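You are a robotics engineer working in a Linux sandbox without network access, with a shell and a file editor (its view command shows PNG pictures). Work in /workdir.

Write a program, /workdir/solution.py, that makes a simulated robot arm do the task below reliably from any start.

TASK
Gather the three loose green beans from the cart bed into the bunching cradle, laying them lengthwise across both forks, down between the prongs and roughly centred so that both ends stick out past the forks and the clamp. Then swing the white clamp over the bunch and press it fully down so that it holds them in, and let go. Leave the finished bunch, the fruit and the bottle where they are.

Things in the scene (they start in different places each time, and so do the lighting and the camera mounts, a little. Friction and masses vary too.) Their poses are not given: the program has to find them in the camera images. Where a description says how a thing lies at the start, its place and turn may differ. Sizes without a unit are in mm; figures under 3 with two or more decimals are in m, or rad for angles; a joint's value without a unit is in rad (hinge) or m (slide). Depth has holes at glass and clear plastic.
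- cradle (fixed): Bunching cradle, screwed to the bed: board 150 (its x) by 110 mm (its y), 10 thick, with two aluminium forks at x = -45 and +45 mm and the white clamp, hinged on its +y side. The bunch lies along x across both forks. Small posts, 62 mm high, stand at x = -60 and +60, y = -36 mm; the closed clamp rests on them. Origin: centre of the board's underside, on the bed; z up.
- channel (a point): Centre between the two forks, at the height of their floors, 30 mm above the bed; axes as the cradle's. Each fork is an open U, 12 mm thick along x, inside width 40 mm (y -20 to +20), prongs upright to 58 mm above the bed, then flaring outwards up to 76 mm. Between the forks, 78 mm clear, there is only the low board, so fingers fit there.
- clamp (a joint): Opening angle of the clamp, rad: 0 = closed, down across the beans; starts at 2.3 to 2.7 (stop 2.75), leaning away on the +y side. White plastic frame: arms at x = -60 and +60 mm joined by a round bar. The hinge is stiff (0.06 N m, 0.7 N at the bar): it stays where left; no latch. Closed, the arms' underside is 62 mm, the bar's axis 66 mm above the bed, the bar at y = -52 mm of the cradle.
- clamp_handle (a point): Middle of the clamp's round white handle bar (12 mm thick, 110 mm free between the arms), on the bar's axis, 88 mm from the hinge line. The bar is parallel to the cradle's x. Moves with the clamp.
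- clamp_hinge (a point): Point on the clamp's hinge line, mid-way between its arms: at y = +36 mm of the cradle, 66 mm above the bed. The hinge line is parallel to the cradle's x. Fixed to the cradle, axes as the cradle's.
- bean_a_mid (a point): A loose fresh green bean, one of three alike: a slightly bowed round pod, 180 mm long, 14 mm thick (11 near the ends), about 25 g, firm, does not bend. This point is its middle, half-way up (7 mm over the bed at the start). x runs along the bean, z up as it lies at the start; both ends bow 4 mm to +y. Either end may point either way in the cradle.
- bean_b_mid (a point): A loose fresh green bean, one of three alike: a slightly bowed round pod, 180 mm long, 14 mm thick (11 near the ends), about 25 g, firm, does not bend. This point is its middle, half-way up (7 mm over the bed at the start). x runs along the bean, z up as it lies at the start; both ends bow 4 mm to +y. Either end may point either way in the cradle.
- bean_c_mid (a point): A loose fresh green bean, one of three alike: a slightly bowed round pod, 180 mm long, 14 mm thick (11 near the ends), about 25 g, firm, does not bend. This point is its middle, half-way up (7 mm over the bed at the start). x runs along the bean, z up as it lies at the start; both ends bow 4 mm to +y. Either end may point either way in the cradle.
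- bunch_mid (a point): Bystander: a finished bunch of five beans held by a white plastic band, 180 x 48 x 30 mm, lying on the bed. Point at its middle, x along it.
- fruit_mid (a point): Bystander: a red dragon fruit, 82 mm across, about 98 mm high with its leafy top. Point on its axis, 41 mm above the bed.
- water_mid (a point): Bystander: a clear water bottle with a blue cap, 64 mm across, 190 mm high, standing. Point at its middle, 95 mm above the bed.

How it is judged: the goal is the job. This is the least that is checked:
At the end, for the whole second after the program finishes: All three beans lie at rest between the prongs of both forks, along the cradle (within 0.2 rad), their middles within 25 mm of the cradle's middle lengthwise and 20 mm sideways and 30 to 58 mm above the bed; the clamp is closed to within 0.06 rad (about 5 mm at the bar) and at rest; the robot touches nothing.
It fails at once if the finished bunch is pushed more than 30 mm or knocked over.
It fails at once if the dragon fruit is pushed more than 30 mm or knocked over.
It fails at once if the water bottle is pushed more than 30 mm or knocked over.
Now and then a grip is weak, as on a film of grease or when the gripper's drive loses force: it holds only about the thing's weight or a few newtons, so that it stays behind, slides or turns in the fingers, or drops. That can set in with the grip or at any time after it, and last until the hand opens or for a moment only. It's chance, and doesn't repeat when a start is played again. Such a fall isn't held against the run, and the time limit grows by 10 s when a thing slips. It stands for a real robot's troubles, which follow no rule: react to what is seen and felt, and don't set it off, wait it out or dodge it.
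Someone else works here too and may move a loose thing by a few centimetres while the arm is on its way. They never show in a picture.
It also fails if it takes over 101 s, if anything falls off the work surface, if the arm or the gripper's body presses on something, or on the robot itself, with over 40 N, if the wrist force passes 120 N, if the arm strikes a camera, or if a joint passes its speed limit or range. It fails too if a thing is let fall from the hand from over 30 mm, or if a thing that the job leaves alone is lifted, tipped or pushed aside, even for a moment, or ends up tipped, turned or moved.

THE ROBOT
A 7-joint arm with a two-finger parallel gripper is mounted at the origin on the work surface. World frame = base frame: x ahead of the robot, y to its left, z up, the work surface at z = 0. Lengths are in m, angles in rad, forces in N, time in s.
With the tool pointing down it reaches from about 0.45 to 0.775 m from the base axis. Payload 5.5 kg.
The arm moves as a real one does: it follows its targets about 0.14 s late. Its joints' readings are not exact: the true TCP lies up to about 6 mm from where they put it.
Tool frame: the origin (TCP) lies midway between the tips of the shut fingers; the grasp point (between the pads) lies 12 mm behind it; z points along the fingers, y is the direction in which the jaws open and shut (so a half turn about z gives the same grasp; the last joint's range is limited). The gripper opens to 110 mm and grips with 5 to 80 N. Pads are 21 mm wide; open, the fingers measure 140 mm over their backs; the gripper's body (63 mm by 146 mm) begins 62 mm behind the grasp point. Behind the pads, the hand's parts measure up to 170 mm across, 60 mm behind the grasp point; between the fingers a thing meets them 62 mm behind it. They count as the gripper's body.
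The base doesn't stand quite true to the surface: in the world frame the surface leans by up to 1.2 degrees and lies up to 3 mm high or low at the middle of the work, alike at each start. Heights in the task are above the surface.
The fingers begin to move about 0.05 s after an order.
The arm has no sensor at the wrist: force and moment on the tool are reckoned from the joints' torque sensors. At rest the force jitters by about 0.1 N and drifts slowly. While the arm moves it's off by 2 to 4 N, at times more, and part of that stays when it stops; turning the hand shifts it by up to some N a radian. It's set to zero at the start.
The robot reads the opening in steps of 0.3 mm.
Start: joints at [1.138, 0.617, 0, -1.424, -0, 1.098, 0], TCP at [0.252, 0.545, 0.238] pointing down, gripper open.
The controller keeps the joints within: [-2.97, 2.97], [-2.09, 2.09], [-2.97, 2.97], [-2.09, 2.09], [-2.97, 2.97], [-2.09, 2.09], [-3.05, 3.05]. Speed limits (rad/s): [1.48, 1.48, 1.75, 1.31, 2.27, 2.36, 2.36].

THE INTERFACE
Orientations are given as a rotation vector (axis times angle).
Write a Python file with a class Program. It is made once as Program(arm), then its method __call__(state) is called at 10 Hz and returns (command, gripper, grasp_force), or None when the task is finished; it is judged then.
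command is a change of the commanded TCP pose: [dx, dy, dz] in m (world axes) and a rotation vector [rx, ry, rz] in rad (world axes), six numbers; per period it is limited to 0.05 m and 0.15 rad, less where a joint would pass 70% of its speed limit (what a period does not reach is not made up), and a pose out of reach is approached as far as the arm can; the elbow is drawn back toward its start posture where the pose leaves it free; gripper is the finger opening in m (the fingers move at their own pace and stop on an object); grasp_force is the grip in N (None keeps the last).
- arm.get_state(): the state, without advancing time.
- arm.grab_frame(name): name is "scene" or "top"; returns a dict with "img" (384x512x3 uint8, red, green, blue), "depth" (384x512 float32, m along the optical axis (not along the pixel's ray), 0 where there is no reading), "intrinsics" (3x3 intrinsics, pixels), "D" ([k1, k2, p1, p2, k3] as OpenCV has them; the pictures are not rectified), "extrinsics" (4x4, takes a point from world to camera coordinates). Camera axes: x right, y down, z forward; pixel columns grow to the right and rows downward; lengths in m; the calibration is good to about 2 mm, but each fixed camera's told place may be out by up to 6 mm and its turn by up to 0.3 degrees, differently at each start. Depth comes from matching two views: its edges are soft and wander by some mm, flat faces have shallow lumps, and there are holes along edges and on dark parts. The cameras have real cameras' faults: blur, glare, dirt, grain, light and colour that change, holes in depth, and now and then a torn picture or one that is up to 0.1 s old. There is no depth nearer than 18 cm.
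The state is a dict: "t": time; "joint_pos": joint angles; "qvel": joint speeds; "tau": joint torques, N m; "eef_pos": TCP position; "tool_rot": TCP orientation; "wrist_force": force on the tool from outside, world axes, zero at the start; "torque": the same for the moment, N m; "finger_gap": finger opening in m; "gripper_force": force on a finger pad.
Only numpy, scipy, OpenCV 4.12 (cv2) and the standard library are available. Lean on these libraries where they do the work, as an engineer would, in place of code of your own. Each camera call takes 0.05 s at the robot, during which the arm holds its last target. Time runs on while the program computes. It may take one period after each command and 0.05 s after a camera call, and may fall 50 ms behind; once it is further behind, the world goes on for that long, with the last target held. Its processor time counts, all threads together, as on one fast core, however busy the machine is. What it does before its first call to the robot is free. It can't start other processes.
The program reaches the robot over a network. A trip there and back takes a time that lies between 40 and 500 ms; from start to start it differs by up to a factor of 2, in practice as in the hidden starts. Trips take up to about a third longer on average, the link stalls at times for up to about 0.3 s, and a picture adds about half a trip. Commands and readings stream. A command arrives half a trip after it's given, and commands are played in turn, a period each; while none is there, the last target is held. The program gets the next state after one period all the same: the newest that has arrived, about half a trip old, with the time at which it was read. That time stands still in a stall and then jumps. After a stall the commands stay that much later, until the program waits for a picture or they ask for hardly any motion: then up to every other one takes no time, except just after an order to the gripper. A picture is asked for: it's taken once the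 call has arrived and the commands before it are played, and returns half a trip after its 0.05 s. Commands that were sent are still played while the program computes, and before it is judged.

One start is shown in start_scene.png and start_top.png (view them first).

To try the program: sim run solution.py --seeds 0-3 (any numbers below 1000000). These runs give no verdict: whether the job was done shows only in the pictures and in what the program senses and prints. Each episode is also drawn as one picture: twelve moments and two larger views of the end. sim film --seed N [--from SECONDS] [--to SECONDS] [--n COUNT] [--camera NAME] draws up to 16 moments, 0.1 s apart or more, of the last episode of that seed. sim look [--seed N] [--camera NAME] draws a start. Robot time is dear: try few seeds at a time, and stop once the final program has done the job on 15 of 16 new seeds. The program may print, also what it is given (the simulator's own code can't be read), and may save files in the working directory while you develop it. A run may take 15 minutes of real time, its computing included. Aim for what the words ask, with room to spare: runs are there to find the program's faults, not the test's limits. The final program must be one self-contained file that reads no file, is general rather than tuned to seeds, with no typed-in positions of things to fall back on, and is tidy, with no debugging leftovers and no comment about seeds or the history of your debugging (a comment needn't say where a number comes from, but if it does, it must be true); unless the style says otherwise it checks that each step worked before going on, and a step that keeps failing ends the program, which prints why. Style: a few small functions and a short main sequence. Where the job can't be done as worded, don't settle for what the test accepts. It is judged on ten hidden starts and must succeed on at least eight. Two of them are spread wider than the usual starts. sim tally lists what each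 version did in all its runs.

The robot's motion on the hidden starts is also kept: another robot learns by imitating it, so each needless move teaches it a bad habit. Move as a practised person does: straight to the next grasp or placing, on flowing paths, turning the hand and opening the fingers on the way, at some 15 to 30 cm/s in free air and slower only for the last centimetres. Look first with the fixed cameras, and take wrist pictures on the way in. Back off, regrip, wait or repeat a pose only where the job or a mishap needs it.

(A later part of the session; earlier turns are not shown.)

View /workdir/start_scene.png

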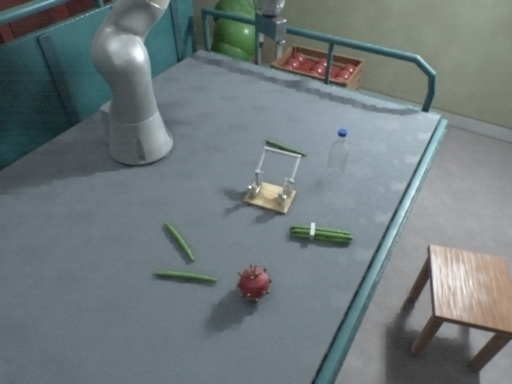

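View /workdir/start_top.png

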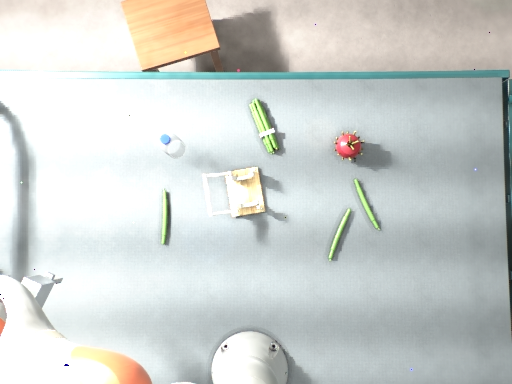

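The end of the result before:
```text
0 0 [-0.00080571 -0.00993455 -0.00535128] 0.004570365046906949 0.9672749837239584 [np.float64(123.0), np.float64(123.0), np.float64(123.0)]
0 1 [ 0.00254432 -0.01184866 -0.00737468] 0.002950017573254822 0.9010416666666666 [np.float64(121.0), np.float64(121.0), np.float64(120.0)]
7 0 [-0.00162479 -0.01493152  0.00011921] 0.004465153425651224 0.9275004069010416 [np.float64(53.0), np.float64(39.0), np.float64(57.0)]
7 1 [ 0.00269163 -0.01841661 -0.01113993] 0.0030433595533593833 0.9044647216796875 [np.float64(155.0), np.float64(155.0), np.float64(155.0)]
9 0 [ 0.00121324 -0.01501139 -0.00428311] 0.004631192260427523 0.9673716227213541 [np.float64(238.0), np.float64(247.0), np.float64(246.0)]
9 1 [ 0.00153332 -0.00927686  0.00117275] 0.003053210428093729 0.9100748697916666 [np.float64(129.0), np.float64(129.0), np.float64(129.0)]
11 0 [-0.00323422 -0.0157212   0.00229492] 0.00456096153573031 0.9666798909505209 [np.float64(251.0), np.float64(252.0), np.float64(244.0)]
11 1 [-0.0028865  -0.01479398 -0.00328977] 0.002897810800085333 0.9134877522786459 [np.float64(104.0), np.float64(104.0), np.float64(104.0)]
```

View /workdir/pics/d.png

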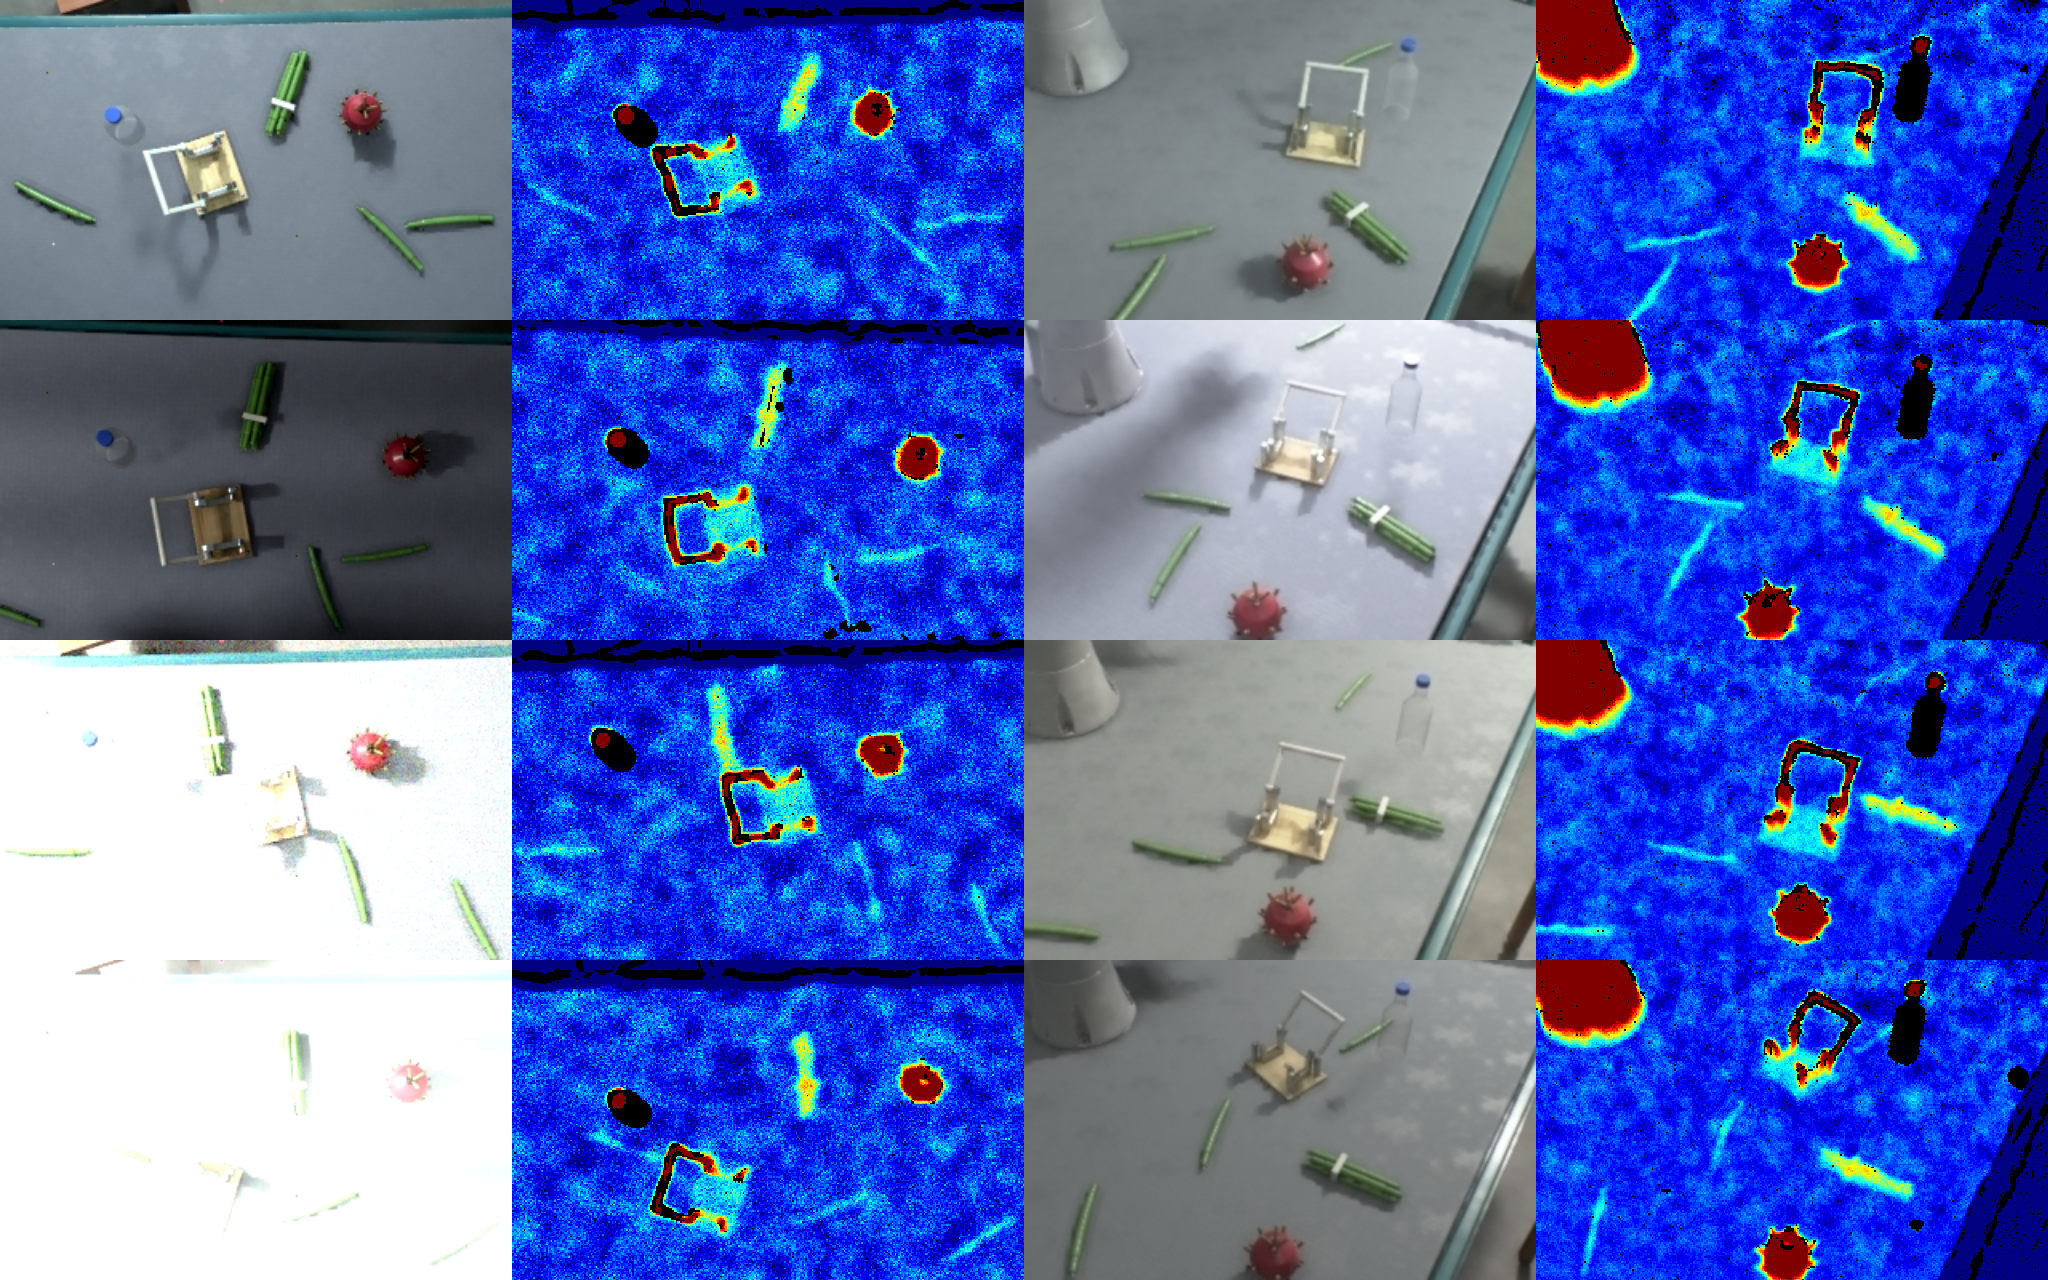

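```bash
cd /workdir; cat > planes.py <<'E'
import pickle,glob,cv2,numpy as np
exec(open('view2.py').read().split('rows=[]')[0])
R=[]
for k in range(16):
    fr=pickle.load(open(fs[k],'rb'))[1]; row=[]
    for c in (0,1):
        f=fr[c]; W=cloud(f)
        ok=(f['depth']>0)&(W[...,0]>.2)&(W[...,0]<.88)&(abs(W[...,1])<.65)&(abs(W[...,2])<.035)
        p=W[ok]
        for _ in range(4):
            A=np.c_[p[:,0]-.6,p[:,1],np.ones(len(p))]; co=np.linalg.lstsq(A,p[:,2],rcond=None)[0]; r=p[:,2]-A@co; p=p[abs(r)<2.7*r.std()]
        row+=list(co*1000)
    R.append(row); print(np.round(row,1), np.round(np.diff([x['t'] for x in fr]),2))
print(np.mean(R,0),np.std(R,0))
E
python3 planes.py
mkdir -p log; cat > touch.py <<'E'
import pickle, time, numpy as np
from scipy.spatial.transform import Rotation as Ro
def down(yaw): return Ro.from_euler('z',yaw)*Ro.from_euler('y',np.pi)
class Program:
    def __init__(s, arm):
        s.arm=arm; s.g=None; s.log=[]; s.fr=[]; s.gap=.11
    def __call__(s, st):
        s.st=st
        if s.g is None:
            s.p=st['eef_pos'].copy(); s.R=Ro.from_rotvec(st['tool_rot']); s.g=s.main()
        c=next(s.g,None)
        s.log.append((st,s.p.copy(),s.gap))
        if c is None: pickle.dump((s.log,s.fr),open('/workdir/log/touch_%d.pkl'%time.time_ns(),'wb'))
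        return c
    def step(s,p,R):
        c=np.r_[p-s.p,(R*s.R.inv()).as_rotvec()]; s.p=p; s.R=R
        return c,s.gap,20
    def go(s,p,R,T):
        p0,R0=s.p,s.R; n=int(T*10); rv=(R*R0.inv()).as_rotvec()
        for i in range(1,n+1):
            a=i/n; a=a*a*(3-2*a); q=p0+(np.array(p)-p0)*a
            r=np.hypot(*q[:2]); q[:2]*=max(r,.435)/r
            yield s.step(q,Ro.from_rotvec(rv*a)*R0)
    def pic(s):
        for n in('top','scene'):
            f=s.arm.grab_frame(n); f['st']=s.arm.get_state(); s.fr.append(f)
    def main(s):
        s.pic()
        for (x,y,yaw,g) in((.36,.55,.8,.05),(.44,0,-1.0,.03),(.33,-.52,-1.,.11)):
            s.gap=g
            yield from s.go([x,y,.12],down(yaw),2.5)
            z=-.003-.014*y
            yield from s.go([x,y,z+.012],s.R,1.)
            for i in range(4): yield s.step(s.p,s.R)
            f0=s.st['wrist_force'].copy(); print('rest err',(s.st['eef_pos']-s.p)*1000,f0)
            for i in range(25):
                yield s.step(s.p-[0,0,.001],s.R)
                print('  %.2f cmd %.1f z %.1f'%(s.st['t'],(s.p[2]-z)*1e3,(s.st['eef_pos'][2]-z)*1e3),np.round(s.st['wrist_force']-f0,1))
                if s.st['wrist_force'][2]-f0[2]>6:break
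            for i in range(4):
                yield s.step(s.p,s.R)
                print('  %.2f cmd %.1f z %.1f'%(s.st['t'],(s.p[2]-z)*1e3,(s.st['eef_pos'][2]-z)*1e3),np.round(s.st['wrist_force']-f0,1))
            s.pic()
            yield from s.go([x,y,.12],s.R,.8)
E
sim run touch.py --seeds 0-1
```

```text
[ -0.5  -9.4  -5.4   2.2 -11.7  -7.4] [0.18 0.18 0.18 0.17 0.17]
[  0.1 -12.3   1.4  -3.6 -10.1   4.4] [0.23 0.23 0.25 0.24 0.23]
[ -0.3 -18.1  -1.6   1.3 -16.1  -2.7] [0.18 0.17 0.18 0.18 0.18]
[  3.7 -13.6   4.2   0.3  -9.   -0.8] [0.26 0.22 0.24 0.26 0.24]
[  0.2 -14.   -4.2  -1.8 -16.9  -2.1] [0.21 0.21 0.2  0.22 0.22]
[ -2.2 -15.   -6.3  -1.6 -14.2   3. ] [0.18 0.21 0.18 0.22 0.19]
[  3.6 -15.   -1.1  -3.4 -13.1  -0.7] [0.18 0.18 0.17 0.17 0.17]
[ -0.7 -14.9   0.1   2.5 -18.7 -11.2] [0.18 0.18 0.18 0.17 0.18]
[  0.2 -18.6 -10.2   2.4 -14.   -6.6] [0.23 0.23 0.24 0.35 0.25]
[  1.4 -14.6  -4.5   2.   -9.7   1.1] [0.24 0.23 0.25 0.22 0.25]
[ -1.5 -10.7  -0.1   3.7 -12.3   5.3] [0.21 0.22 0.21 0.31 0.21]
[ -3.  -15.4   2.3  -3.  -14.8  -3.4] [0.23 0.22 0.25 0.23 0.24]
[  2.9 -11.   -2.7   5.9 -16.7  -6.8] [0.2  0.19 0.18 0.19 0.2 ]
[  4.7 -14.9   4.6   2.3 -15.1  -4.6] [0.2  0.21 0.2  0.2  0.21]
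[ -0.4 -15.    1.3   1.2  -9.6   0.1] [0.18 0.18 0.17 0.17 0.18]
[ -1.7 -12.5   1.4   1.5 -10.5  -7. ] [0.16 0.16 0.16 0.16 0.16]
[  0.40570892 -14.06105266  -1.30117026   0.74599029 -13.28016895
  -2.46075043] [2.18971584 2.39193758 3.92347051 2.62670825 2.9054207  4.50362127]
seed 0: stopped at 12.98 s: the force at the wrist passed 120 N (12.98 s)
  peaks (forces smoothed over 0.04 s; joint_speed as a share of its limit): {'wrist_N': 122.28, 'joint_speed': 0.47}
  printed:
    rest err [-0.0274629  -0.04158576  0.20698715] [ 2.37881992  0.1340668  -0.23377055]
      4.43 cmd 11.0 z 12.1 [-0.1 -0.  -0.1]
      4.53 cmd 10.0 z 12.0 [-0.1 -0.1  0.1]
      4.62 cmd 9.0 z 11.6 [-0.3 -0.3  0.2]
      4.73 cmd 8.0 z 10.7 [-0.4 -0.2  0.2]
      4.83 cmd 7.0 z 9.8 [-0.4 -0.3 -0. ]
      4.93 cmd 6.0 z 8.8 [-0.4 -0.1 -0.2]
      5.03 cmd 5.0 z 7.9 [-0.9 -0.3 -0.3]
      5.13 cmd 4.0 z 6.8 [-0.8 -0.7 -0.1]
      5.23 cmd 3.0 z 5.8 [-1.  -0.9  0.5]
      5.33 cmd 2.0 z 4.8 [-1.  -0.7 -0. ]
      5.42 cmd 1.0 z 3.9 [-0.9 -1.   0.4]
      5.53 cmd -0.0 z 2.8 [-0.7 -1.2  0.1]
      5.62 cmd -1.0 z 1.9 [-0.9 -0.9  0.1]
      5.73 cmd -2.0 z 1.1 [-4.9 -6.2 23.5]
      5.83 cmd -2.0 z 0.8 [-10.1 -12.9  47.4]
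      5.93 cmd -2.0 z 0.6 [-15.4 -21.2  74.9]
      6.03 cmd -2.0 z 0.4 [-17.4 -24.2  83.6]
      6.12 cmd -2.0 z 0.4 [-17.9 -25.   85.5]
    rest err [-0.0357077  -0.06400576  0.28125924] [  2.19882201 -13.31518945  -1.1425921 ]
      11.45 cmd 11.0 z 12.1 [0.1 0.  0.2]
      11.55 cmd 10.0 z 12.0 [0.2 0.1 0.3]
      11.65 cmd 9.0 z 11.6 [0.1 0.1 0.5]
      11.74 cmd 8.0 z 10.9 [ 0.6 -0.2  0.4]
      11.86 cmd 7.0 z 9.8 [0.9 0.1 0.3]
      11.96 cmd 6.0 z 8.8 [1.8 0.3 0.2]
      12.06 cmd 5.0 z 7.8 [ 1.6  0.1 -0.1]
      12.15 cmd 4.0 z 6.9 [ 1.9 -0.   0.3]
      12.25 cmd 3.0 z 5.9 [1.4 0.5 0.4]
      12.35 cmd 2.0 z 4.9 [1.1 0.9 0.8]
      12.46 cmd 1.0 z 3.8 [1.  0.7 0.6]
      12.55 cmd 0.0 z 2.9 [1.7 0.8 1. ]
      12.64 cmd -1.0 z 2.0 [1.6 1.  1. ]
      12.76 cmd -2.0 z 0.8 [-0.3  1.4 18.1]
      12.85 cmd -2.0 z 0.4 [-10.5   0.9  71.7]
seed 1: stopped at 12.57 s: the force at the wrist passed 120 N (12.57 s)
  peaks (forces smoothed over 0.04 s; joint_speed as a share of its limit): {'wrist_N': 120.8, 'joint_speed': 0.47}
  printed:
    rest err [-0.01212277 -0.02577891  0.13036189] [-1.70313695  0.58565256  0.18627841]
      4.32 cmd 11.0 z 12.0 [-0.   0.1  0.1]
      4.42 cmd 10.0 z 11.9 [-0.1  0.   0.2]
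      4.52 cmd 9.0 z 11.3 [-0.  -0.3 -0. ]
      4.62 cmd 8.0 z 10.3 [-0.3 -0.4  0.1]
      4.72 cmd 7.0 z 9.4 [-0.3 -0.1  0. ]
      4.82 cmd 6.0 z 8.4 [0.1 0.  0.5]
      4.92 cmd 5.0 z 7.4 [-0.  -0.4  0.7]
      5.02 cmd 4.0 z 6.4 [ 0.3 -0.8  1.1]
      5.12 cmd 3.0 z 5.4 [ 0.3 -0.3  1.3]
      5.22 cmd 2.0 z 4.4 [0.5 0.1 1.6]
      5.32 cmd 1.0 z 3.4 [0.5 0.3 1.8]
      5.42 cmd -0.0 z 2.4 [ 0.5 -0.2  1.8]
      5.51 cmd -1.0 z 1.5 [-0.2 -0.7  6.3]
      5.62 cmd -1.0 z 1.0 [-6.6 -8.1 35.5]
      5.72 cmd -1.0 z 0.8 [-10.9 -14.5  55.8]
      5.82 cmd -1.0 z 0.7 [-12.  -16.4  60.8]
      5.92 cmd -1.0 z 0.7 [-12.3 -16.9  61.9]
    rest err [-0.03329193 -0.00632359  0.13224288] [-6.74149521  4.52928852  0.73072119]
      11.10 cmd 11.0 z 12.0 [0.1 0.2 0. ]
      11.20 cmd 10.0 z 11.9 [0.  0.  0.2]
      11.30 cmd 9.0 z 11.3 [-0.1 -0.4 -0.2]
      11.39 cmd 8.0 z 10.4 [ 0.3 -0.1  0.2]
      11.50 cmd 7.0 z 9.4 [ 0.2 -0.5  0.2]
      11.60 cmd 6.0 z 8.4 [ 0.1 -0.2  0. ]
      11.70 cmd 5.0 z 7.4 [-0.2 -0.6 -0.3]
      11.80 cmd 4.0 z 6.4 [-0.5 -0.6 -0.7]
      11.90 cmd 3.0 z 5.4 [-0.4 -1.  -0.4]
      12.00 cmd 2.0 z 4.4 [-0.3 -1.2 -0.5]
      12.09 cmd 1.0 z 3.5 [-0.3 -1.4  0.1]
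      12.20 cmd 0.0 z 2.4 [-0.3 -1.1 -0.2]
      12.30 cmd -1.0 z 1.4 [-0.6 -0.9  0.5]
      12.40 cmd -2.0 z 0.6 [-8.4 -1.3 46.1]
      12.50 cmd -2.0 z 0.2 [-18.9  -1.4  99.7]
seed 0 drawn, picture: /workdir/pics/film_18_0.png
seed 1 drawn, picture: /workdir/pics/film_18_1.png
2 run
```

```bash
cd /workdir; python3 - <<'E'
s=open('touch.py').read()
a=s.index("            z=-.003")
s=s[:a]+'''            z=-.0016-.014*y
            yield from s.go([x,y,z+.006],s.R,1.)
            for i in range(4): yield s.step(s.p,s.R)
            F=[]
            for i in range(50):
                yield s.step(s.p-[0,0,.00025],s.R)
                F.append(s.st['wrist_force'][2])
                if len(F)>3 and F[-1]-F[-3]>3:break
            print(x,y,'contact z %.1f'%((s.st['eef_pos'][2]-z)*1e3),np.round(F[-4:],1))
            yield s.step(s.p+[0,0,.002],s.R)
            yield s.step(s.p,s.R)
            s.pic()
            yield from s.go([x,y,.12],s.R,.8)
'''
s=s.replace("(.36,.55,.8,.05),(.44,0,-1.0,.03),(.33,-.52,-1.,.11)","(.36,.62,.8,.05),(.43,0.12,1.2,.03),(.33,-.62,0.,.11)").replace("[x,y,.12]","[x,y,.2]").replace("s.R,1.)","s.R,1.4)")
open('touch.py','w').write(s)
E
sim run touch.py --seeds 3-5
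```

```text
seed 3: stopped at 12.52 s: the arm or the gripper's body pressed on something with over 40 N (gripper body/arm wrist3 on clamp_c0) (12.52 s)
  peaks (forces smoothed over 0.04 s; joint_speed as a share of its limit): {'wrist_N': 56.15, 'joint_speed': 0.54}
  printed:
    0.36 0.62 contact z 0.2 [0.7 0.7 0.8 5.3]
seed 4: ran (26.52 s)
  peaks (forces smoothed over 0.04 s; joint_speed as a share of its limit): {'wrist_N': 22.07, 'joint_speed': 0.7}
  printed:
    0.36 0.62 contact z 0.2 [1.5 1.5 1.6 6.1]
    0.43 0.12 contact z -0.3 [ 1.5  1.6  2.1 10.6]
    0.33 -0.62 contact z 1.6 [1.9 1.9 3.9 8.5]
seed 5: ran (26.79 s)
  peaks (forces smoothed over 0.04 s; joint_speed as a share of its limit): {'wrist_N': 33.47, 'joint_speed': 0.7}
  printed:
    0.36 0.62 contact z 0.1 [1.5 1.4 3.  7.8]
    0.43 0.12 contact z -0.3 [0.8 0.8 1.2 9.6]
    0.33 -0.62 contact z 1.5 [1.  1.  3.  7.6]
seed 3 drawn, picture: /workdir/pics/film_21_3.png
seed 4 drawn, picture: /workdir/pics/film_21_4.png
seed 5 drawn, picture: /workdir/pics/film_21_5.png
3 run
```

```bash
cd /workdir; ls log; python3 - <<'E'
import pickle,glob,cv2,numpy as np
log,fr=pickle.load(open(sorted(glob.glob('log/touch*'))[0],'rb'))
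cv2.imwrite('pics/t.png',cv2.resize(np.vstack([np.hstack([f['img'][:,:,::-1] for f in fr[2+c::2]]) for c in (0,1)]),None,fx=1.3,fy=1.3))
E
sim film --seed 4 --from 13 --to 17 --n 4 --camera scene; sim look --seed 4 --camera foo
```

View /workdir/pics/t.png

View /workdir/pics/film_21_4.png

```text
touch_1799221221104680228.pkl
touch_1799221221577551446.pkl
picture: /workdir/pics/part_0_4.png
refused: cameras: scene, top
```

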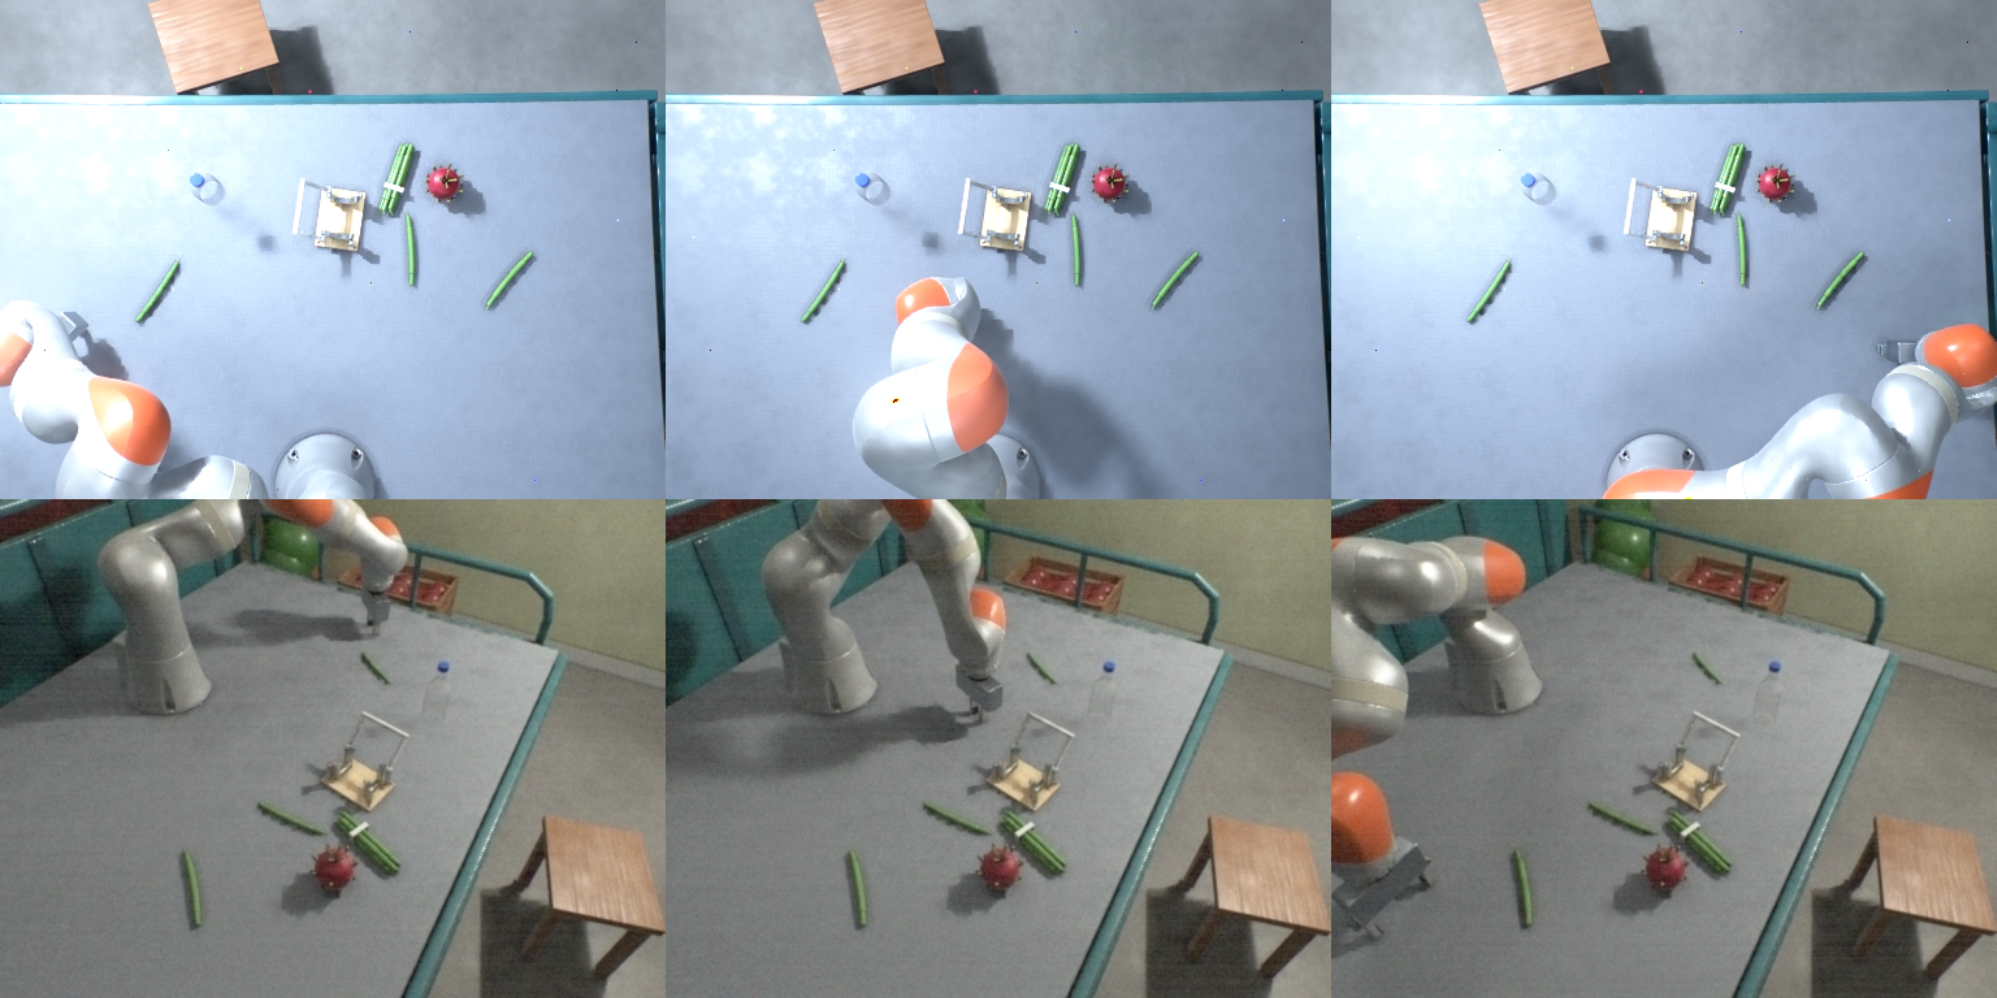

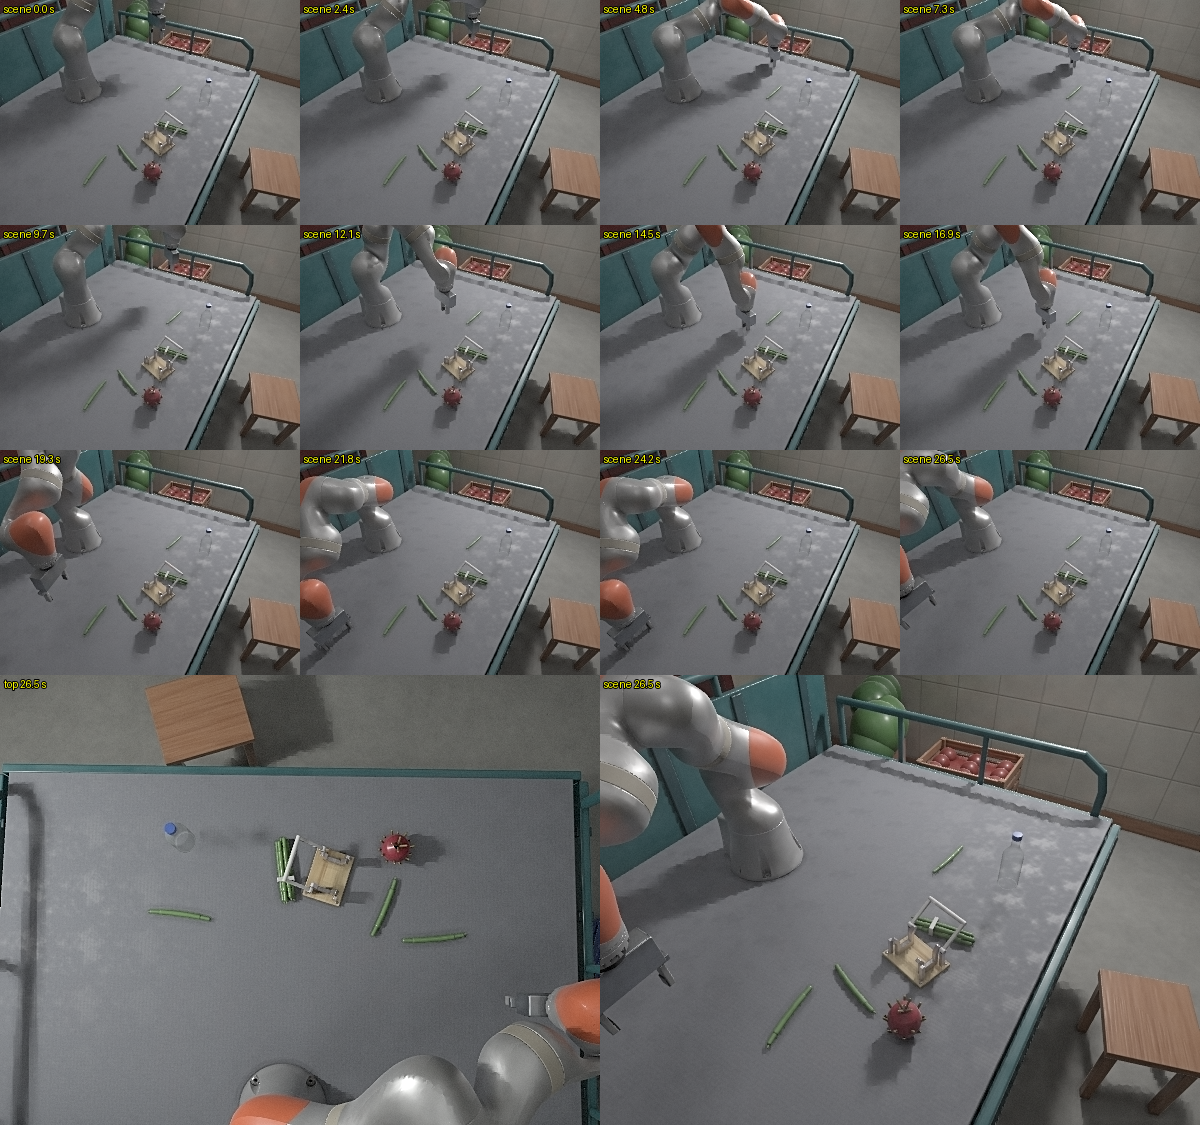

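```bash
cd /workdir; python3 - <<'E'
import pickle,glob,cv2,numpy as np
fs=sorted(glob.glob('data/cap_*'))
ims=[]
for k,c,u,v in((0,1,290,182),(1,1,296,186),(6,1,282,158),(8,1,255,172),(0,0,225,180),(2,0,250,197),(5,1,275,225),(9,1,270,212)):
    f=pickle.load(open(fs[k],'rb'))[1][c]
    ims.append(cv2.resize(f['img'][v-48:v+48,u-48:u+48,::-1],None,fx=5,fy=5,interpolation=cv2.INTER_CUBIC))
cv2.imwrite('pics/z.png',np.vstack([np.hstack(ims[:4]),np.hstack(ims[4:])]))
E
```

View /workdir/pics/z.png

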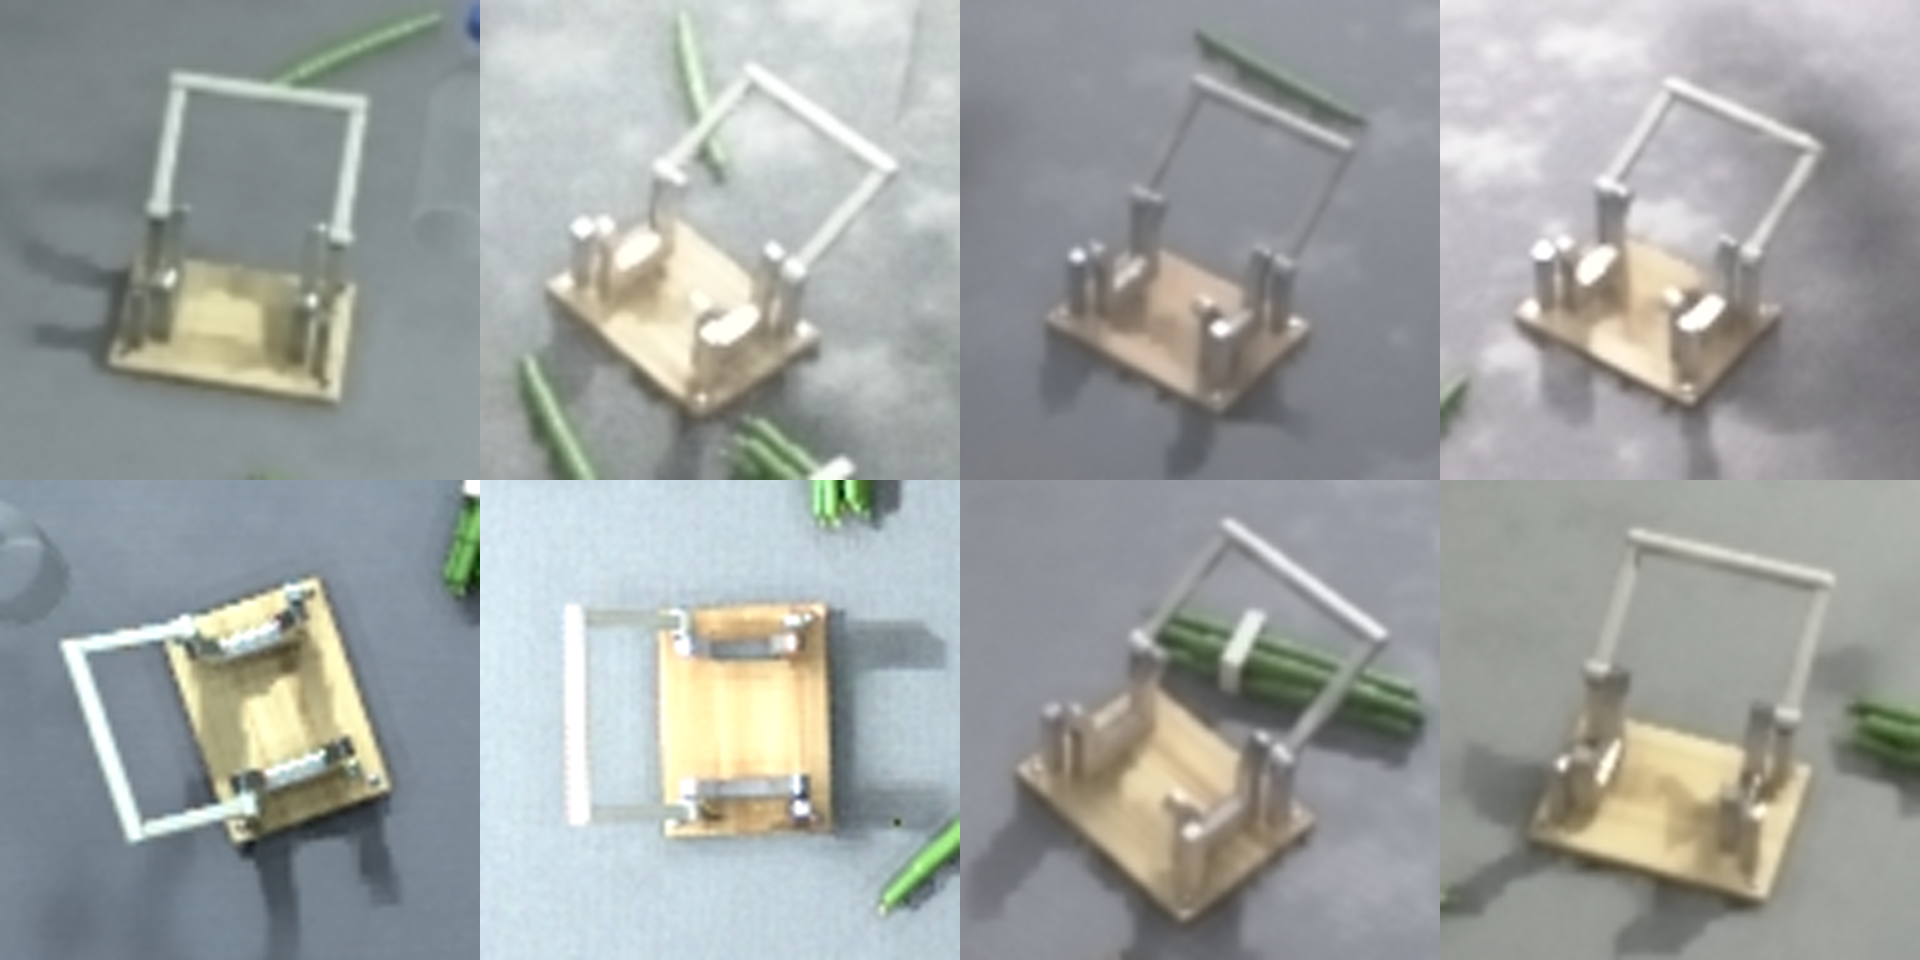

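```bash
cd /workdir; python3 - <<'E'
import pickle,glob,cv2,numpy as np
fs=sorted(glob.glob('data/cap_*'))
G=[];Wd=[]
for k,fn in enumerate(fs):
    fr=pickle.load(open(fn,'rb'))[1]
    out=[]
    for c in (0,1):
        a=[cv2.GaussianBlur(f['img'].astype(np.float32).mean(2),(0,0),1) for f in fr[c::2]]
        a=[x-cv2.GaussianBlur(x,(0,0),4) for x in a]; a=[x/x.std() for x in a]
        out+=[np.round(abs(a[i]-a[(i+1)%3]).__gt__(2).mean()*100,2) for i in range(3)]
    print(k,np.array(out))
    f=fr[1]; im=f['img'].astype(np.float32); bed=np.median(im[150:330,80:330].reshape(-1,3),0); im=cv2.GaussianBlur(im/bed,(0,0),.7)
    s=im.mean(2)+.1
    g=(im[...,1]-np.maximum(im[...,0],im[...,2]))/s; w=(np.minimum(im[...,0],im[...,1]*1.15)-im[...,2])/s
    G.append(g[90:340,110:410]);Wd.append(w[90:340,110:410])
for n,L,m in(('g',G,.4),('w',Wd,.6)):
    cv2.imwrite('pics/%s.png'%n,cv2.resize(cv2.applyColorMap(np.clip(np.vstack([np.hstack(L[i*4:i*4+4]) for i in range(4)])/m*255,0,255).astype(np.uint8),cv2.COLORMAP_TURBO),None,fx=1.5,fy=1.5))
E
```

View /workdir/pics/g.png

View /workdir/pics/w.png

```text
0 [0. 0. 0. 0. 0. 0.]
1 [0. 0. 0. 0. 0. 0.]
2 [0. 0. 0. 0. 0. 0.]
3 [0.01 0.   0.   0.   0.   0.  ]
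4 [0.   0.   0.03 0.   0.   0.  ]
5 [0.02 0.   0.04 0.   0.   0.  ]
6 [0.   0.02 0.02 0.   0.   0.  ]
7 [0.07 0.08 0.   0.   0.   0.  ]
8 [0. 0. 0. 0. 0. 0.]
9 [0.53 0.18 0.35 0.   0.   0.  ]
10 [0.14 0.   0.14 0.   0.   0.  ]
11 [1.21 1.58 2.84 0.   0.   0.  ]
12 [0. 0. 0. 0. 0. 0.]
13 [0. 0. 0. 0. 0. 0.]
14 [0.   0.16 0.12 0.   0.   0.  ]
15 [0. 0. 0. 0. 0. 0.]
```

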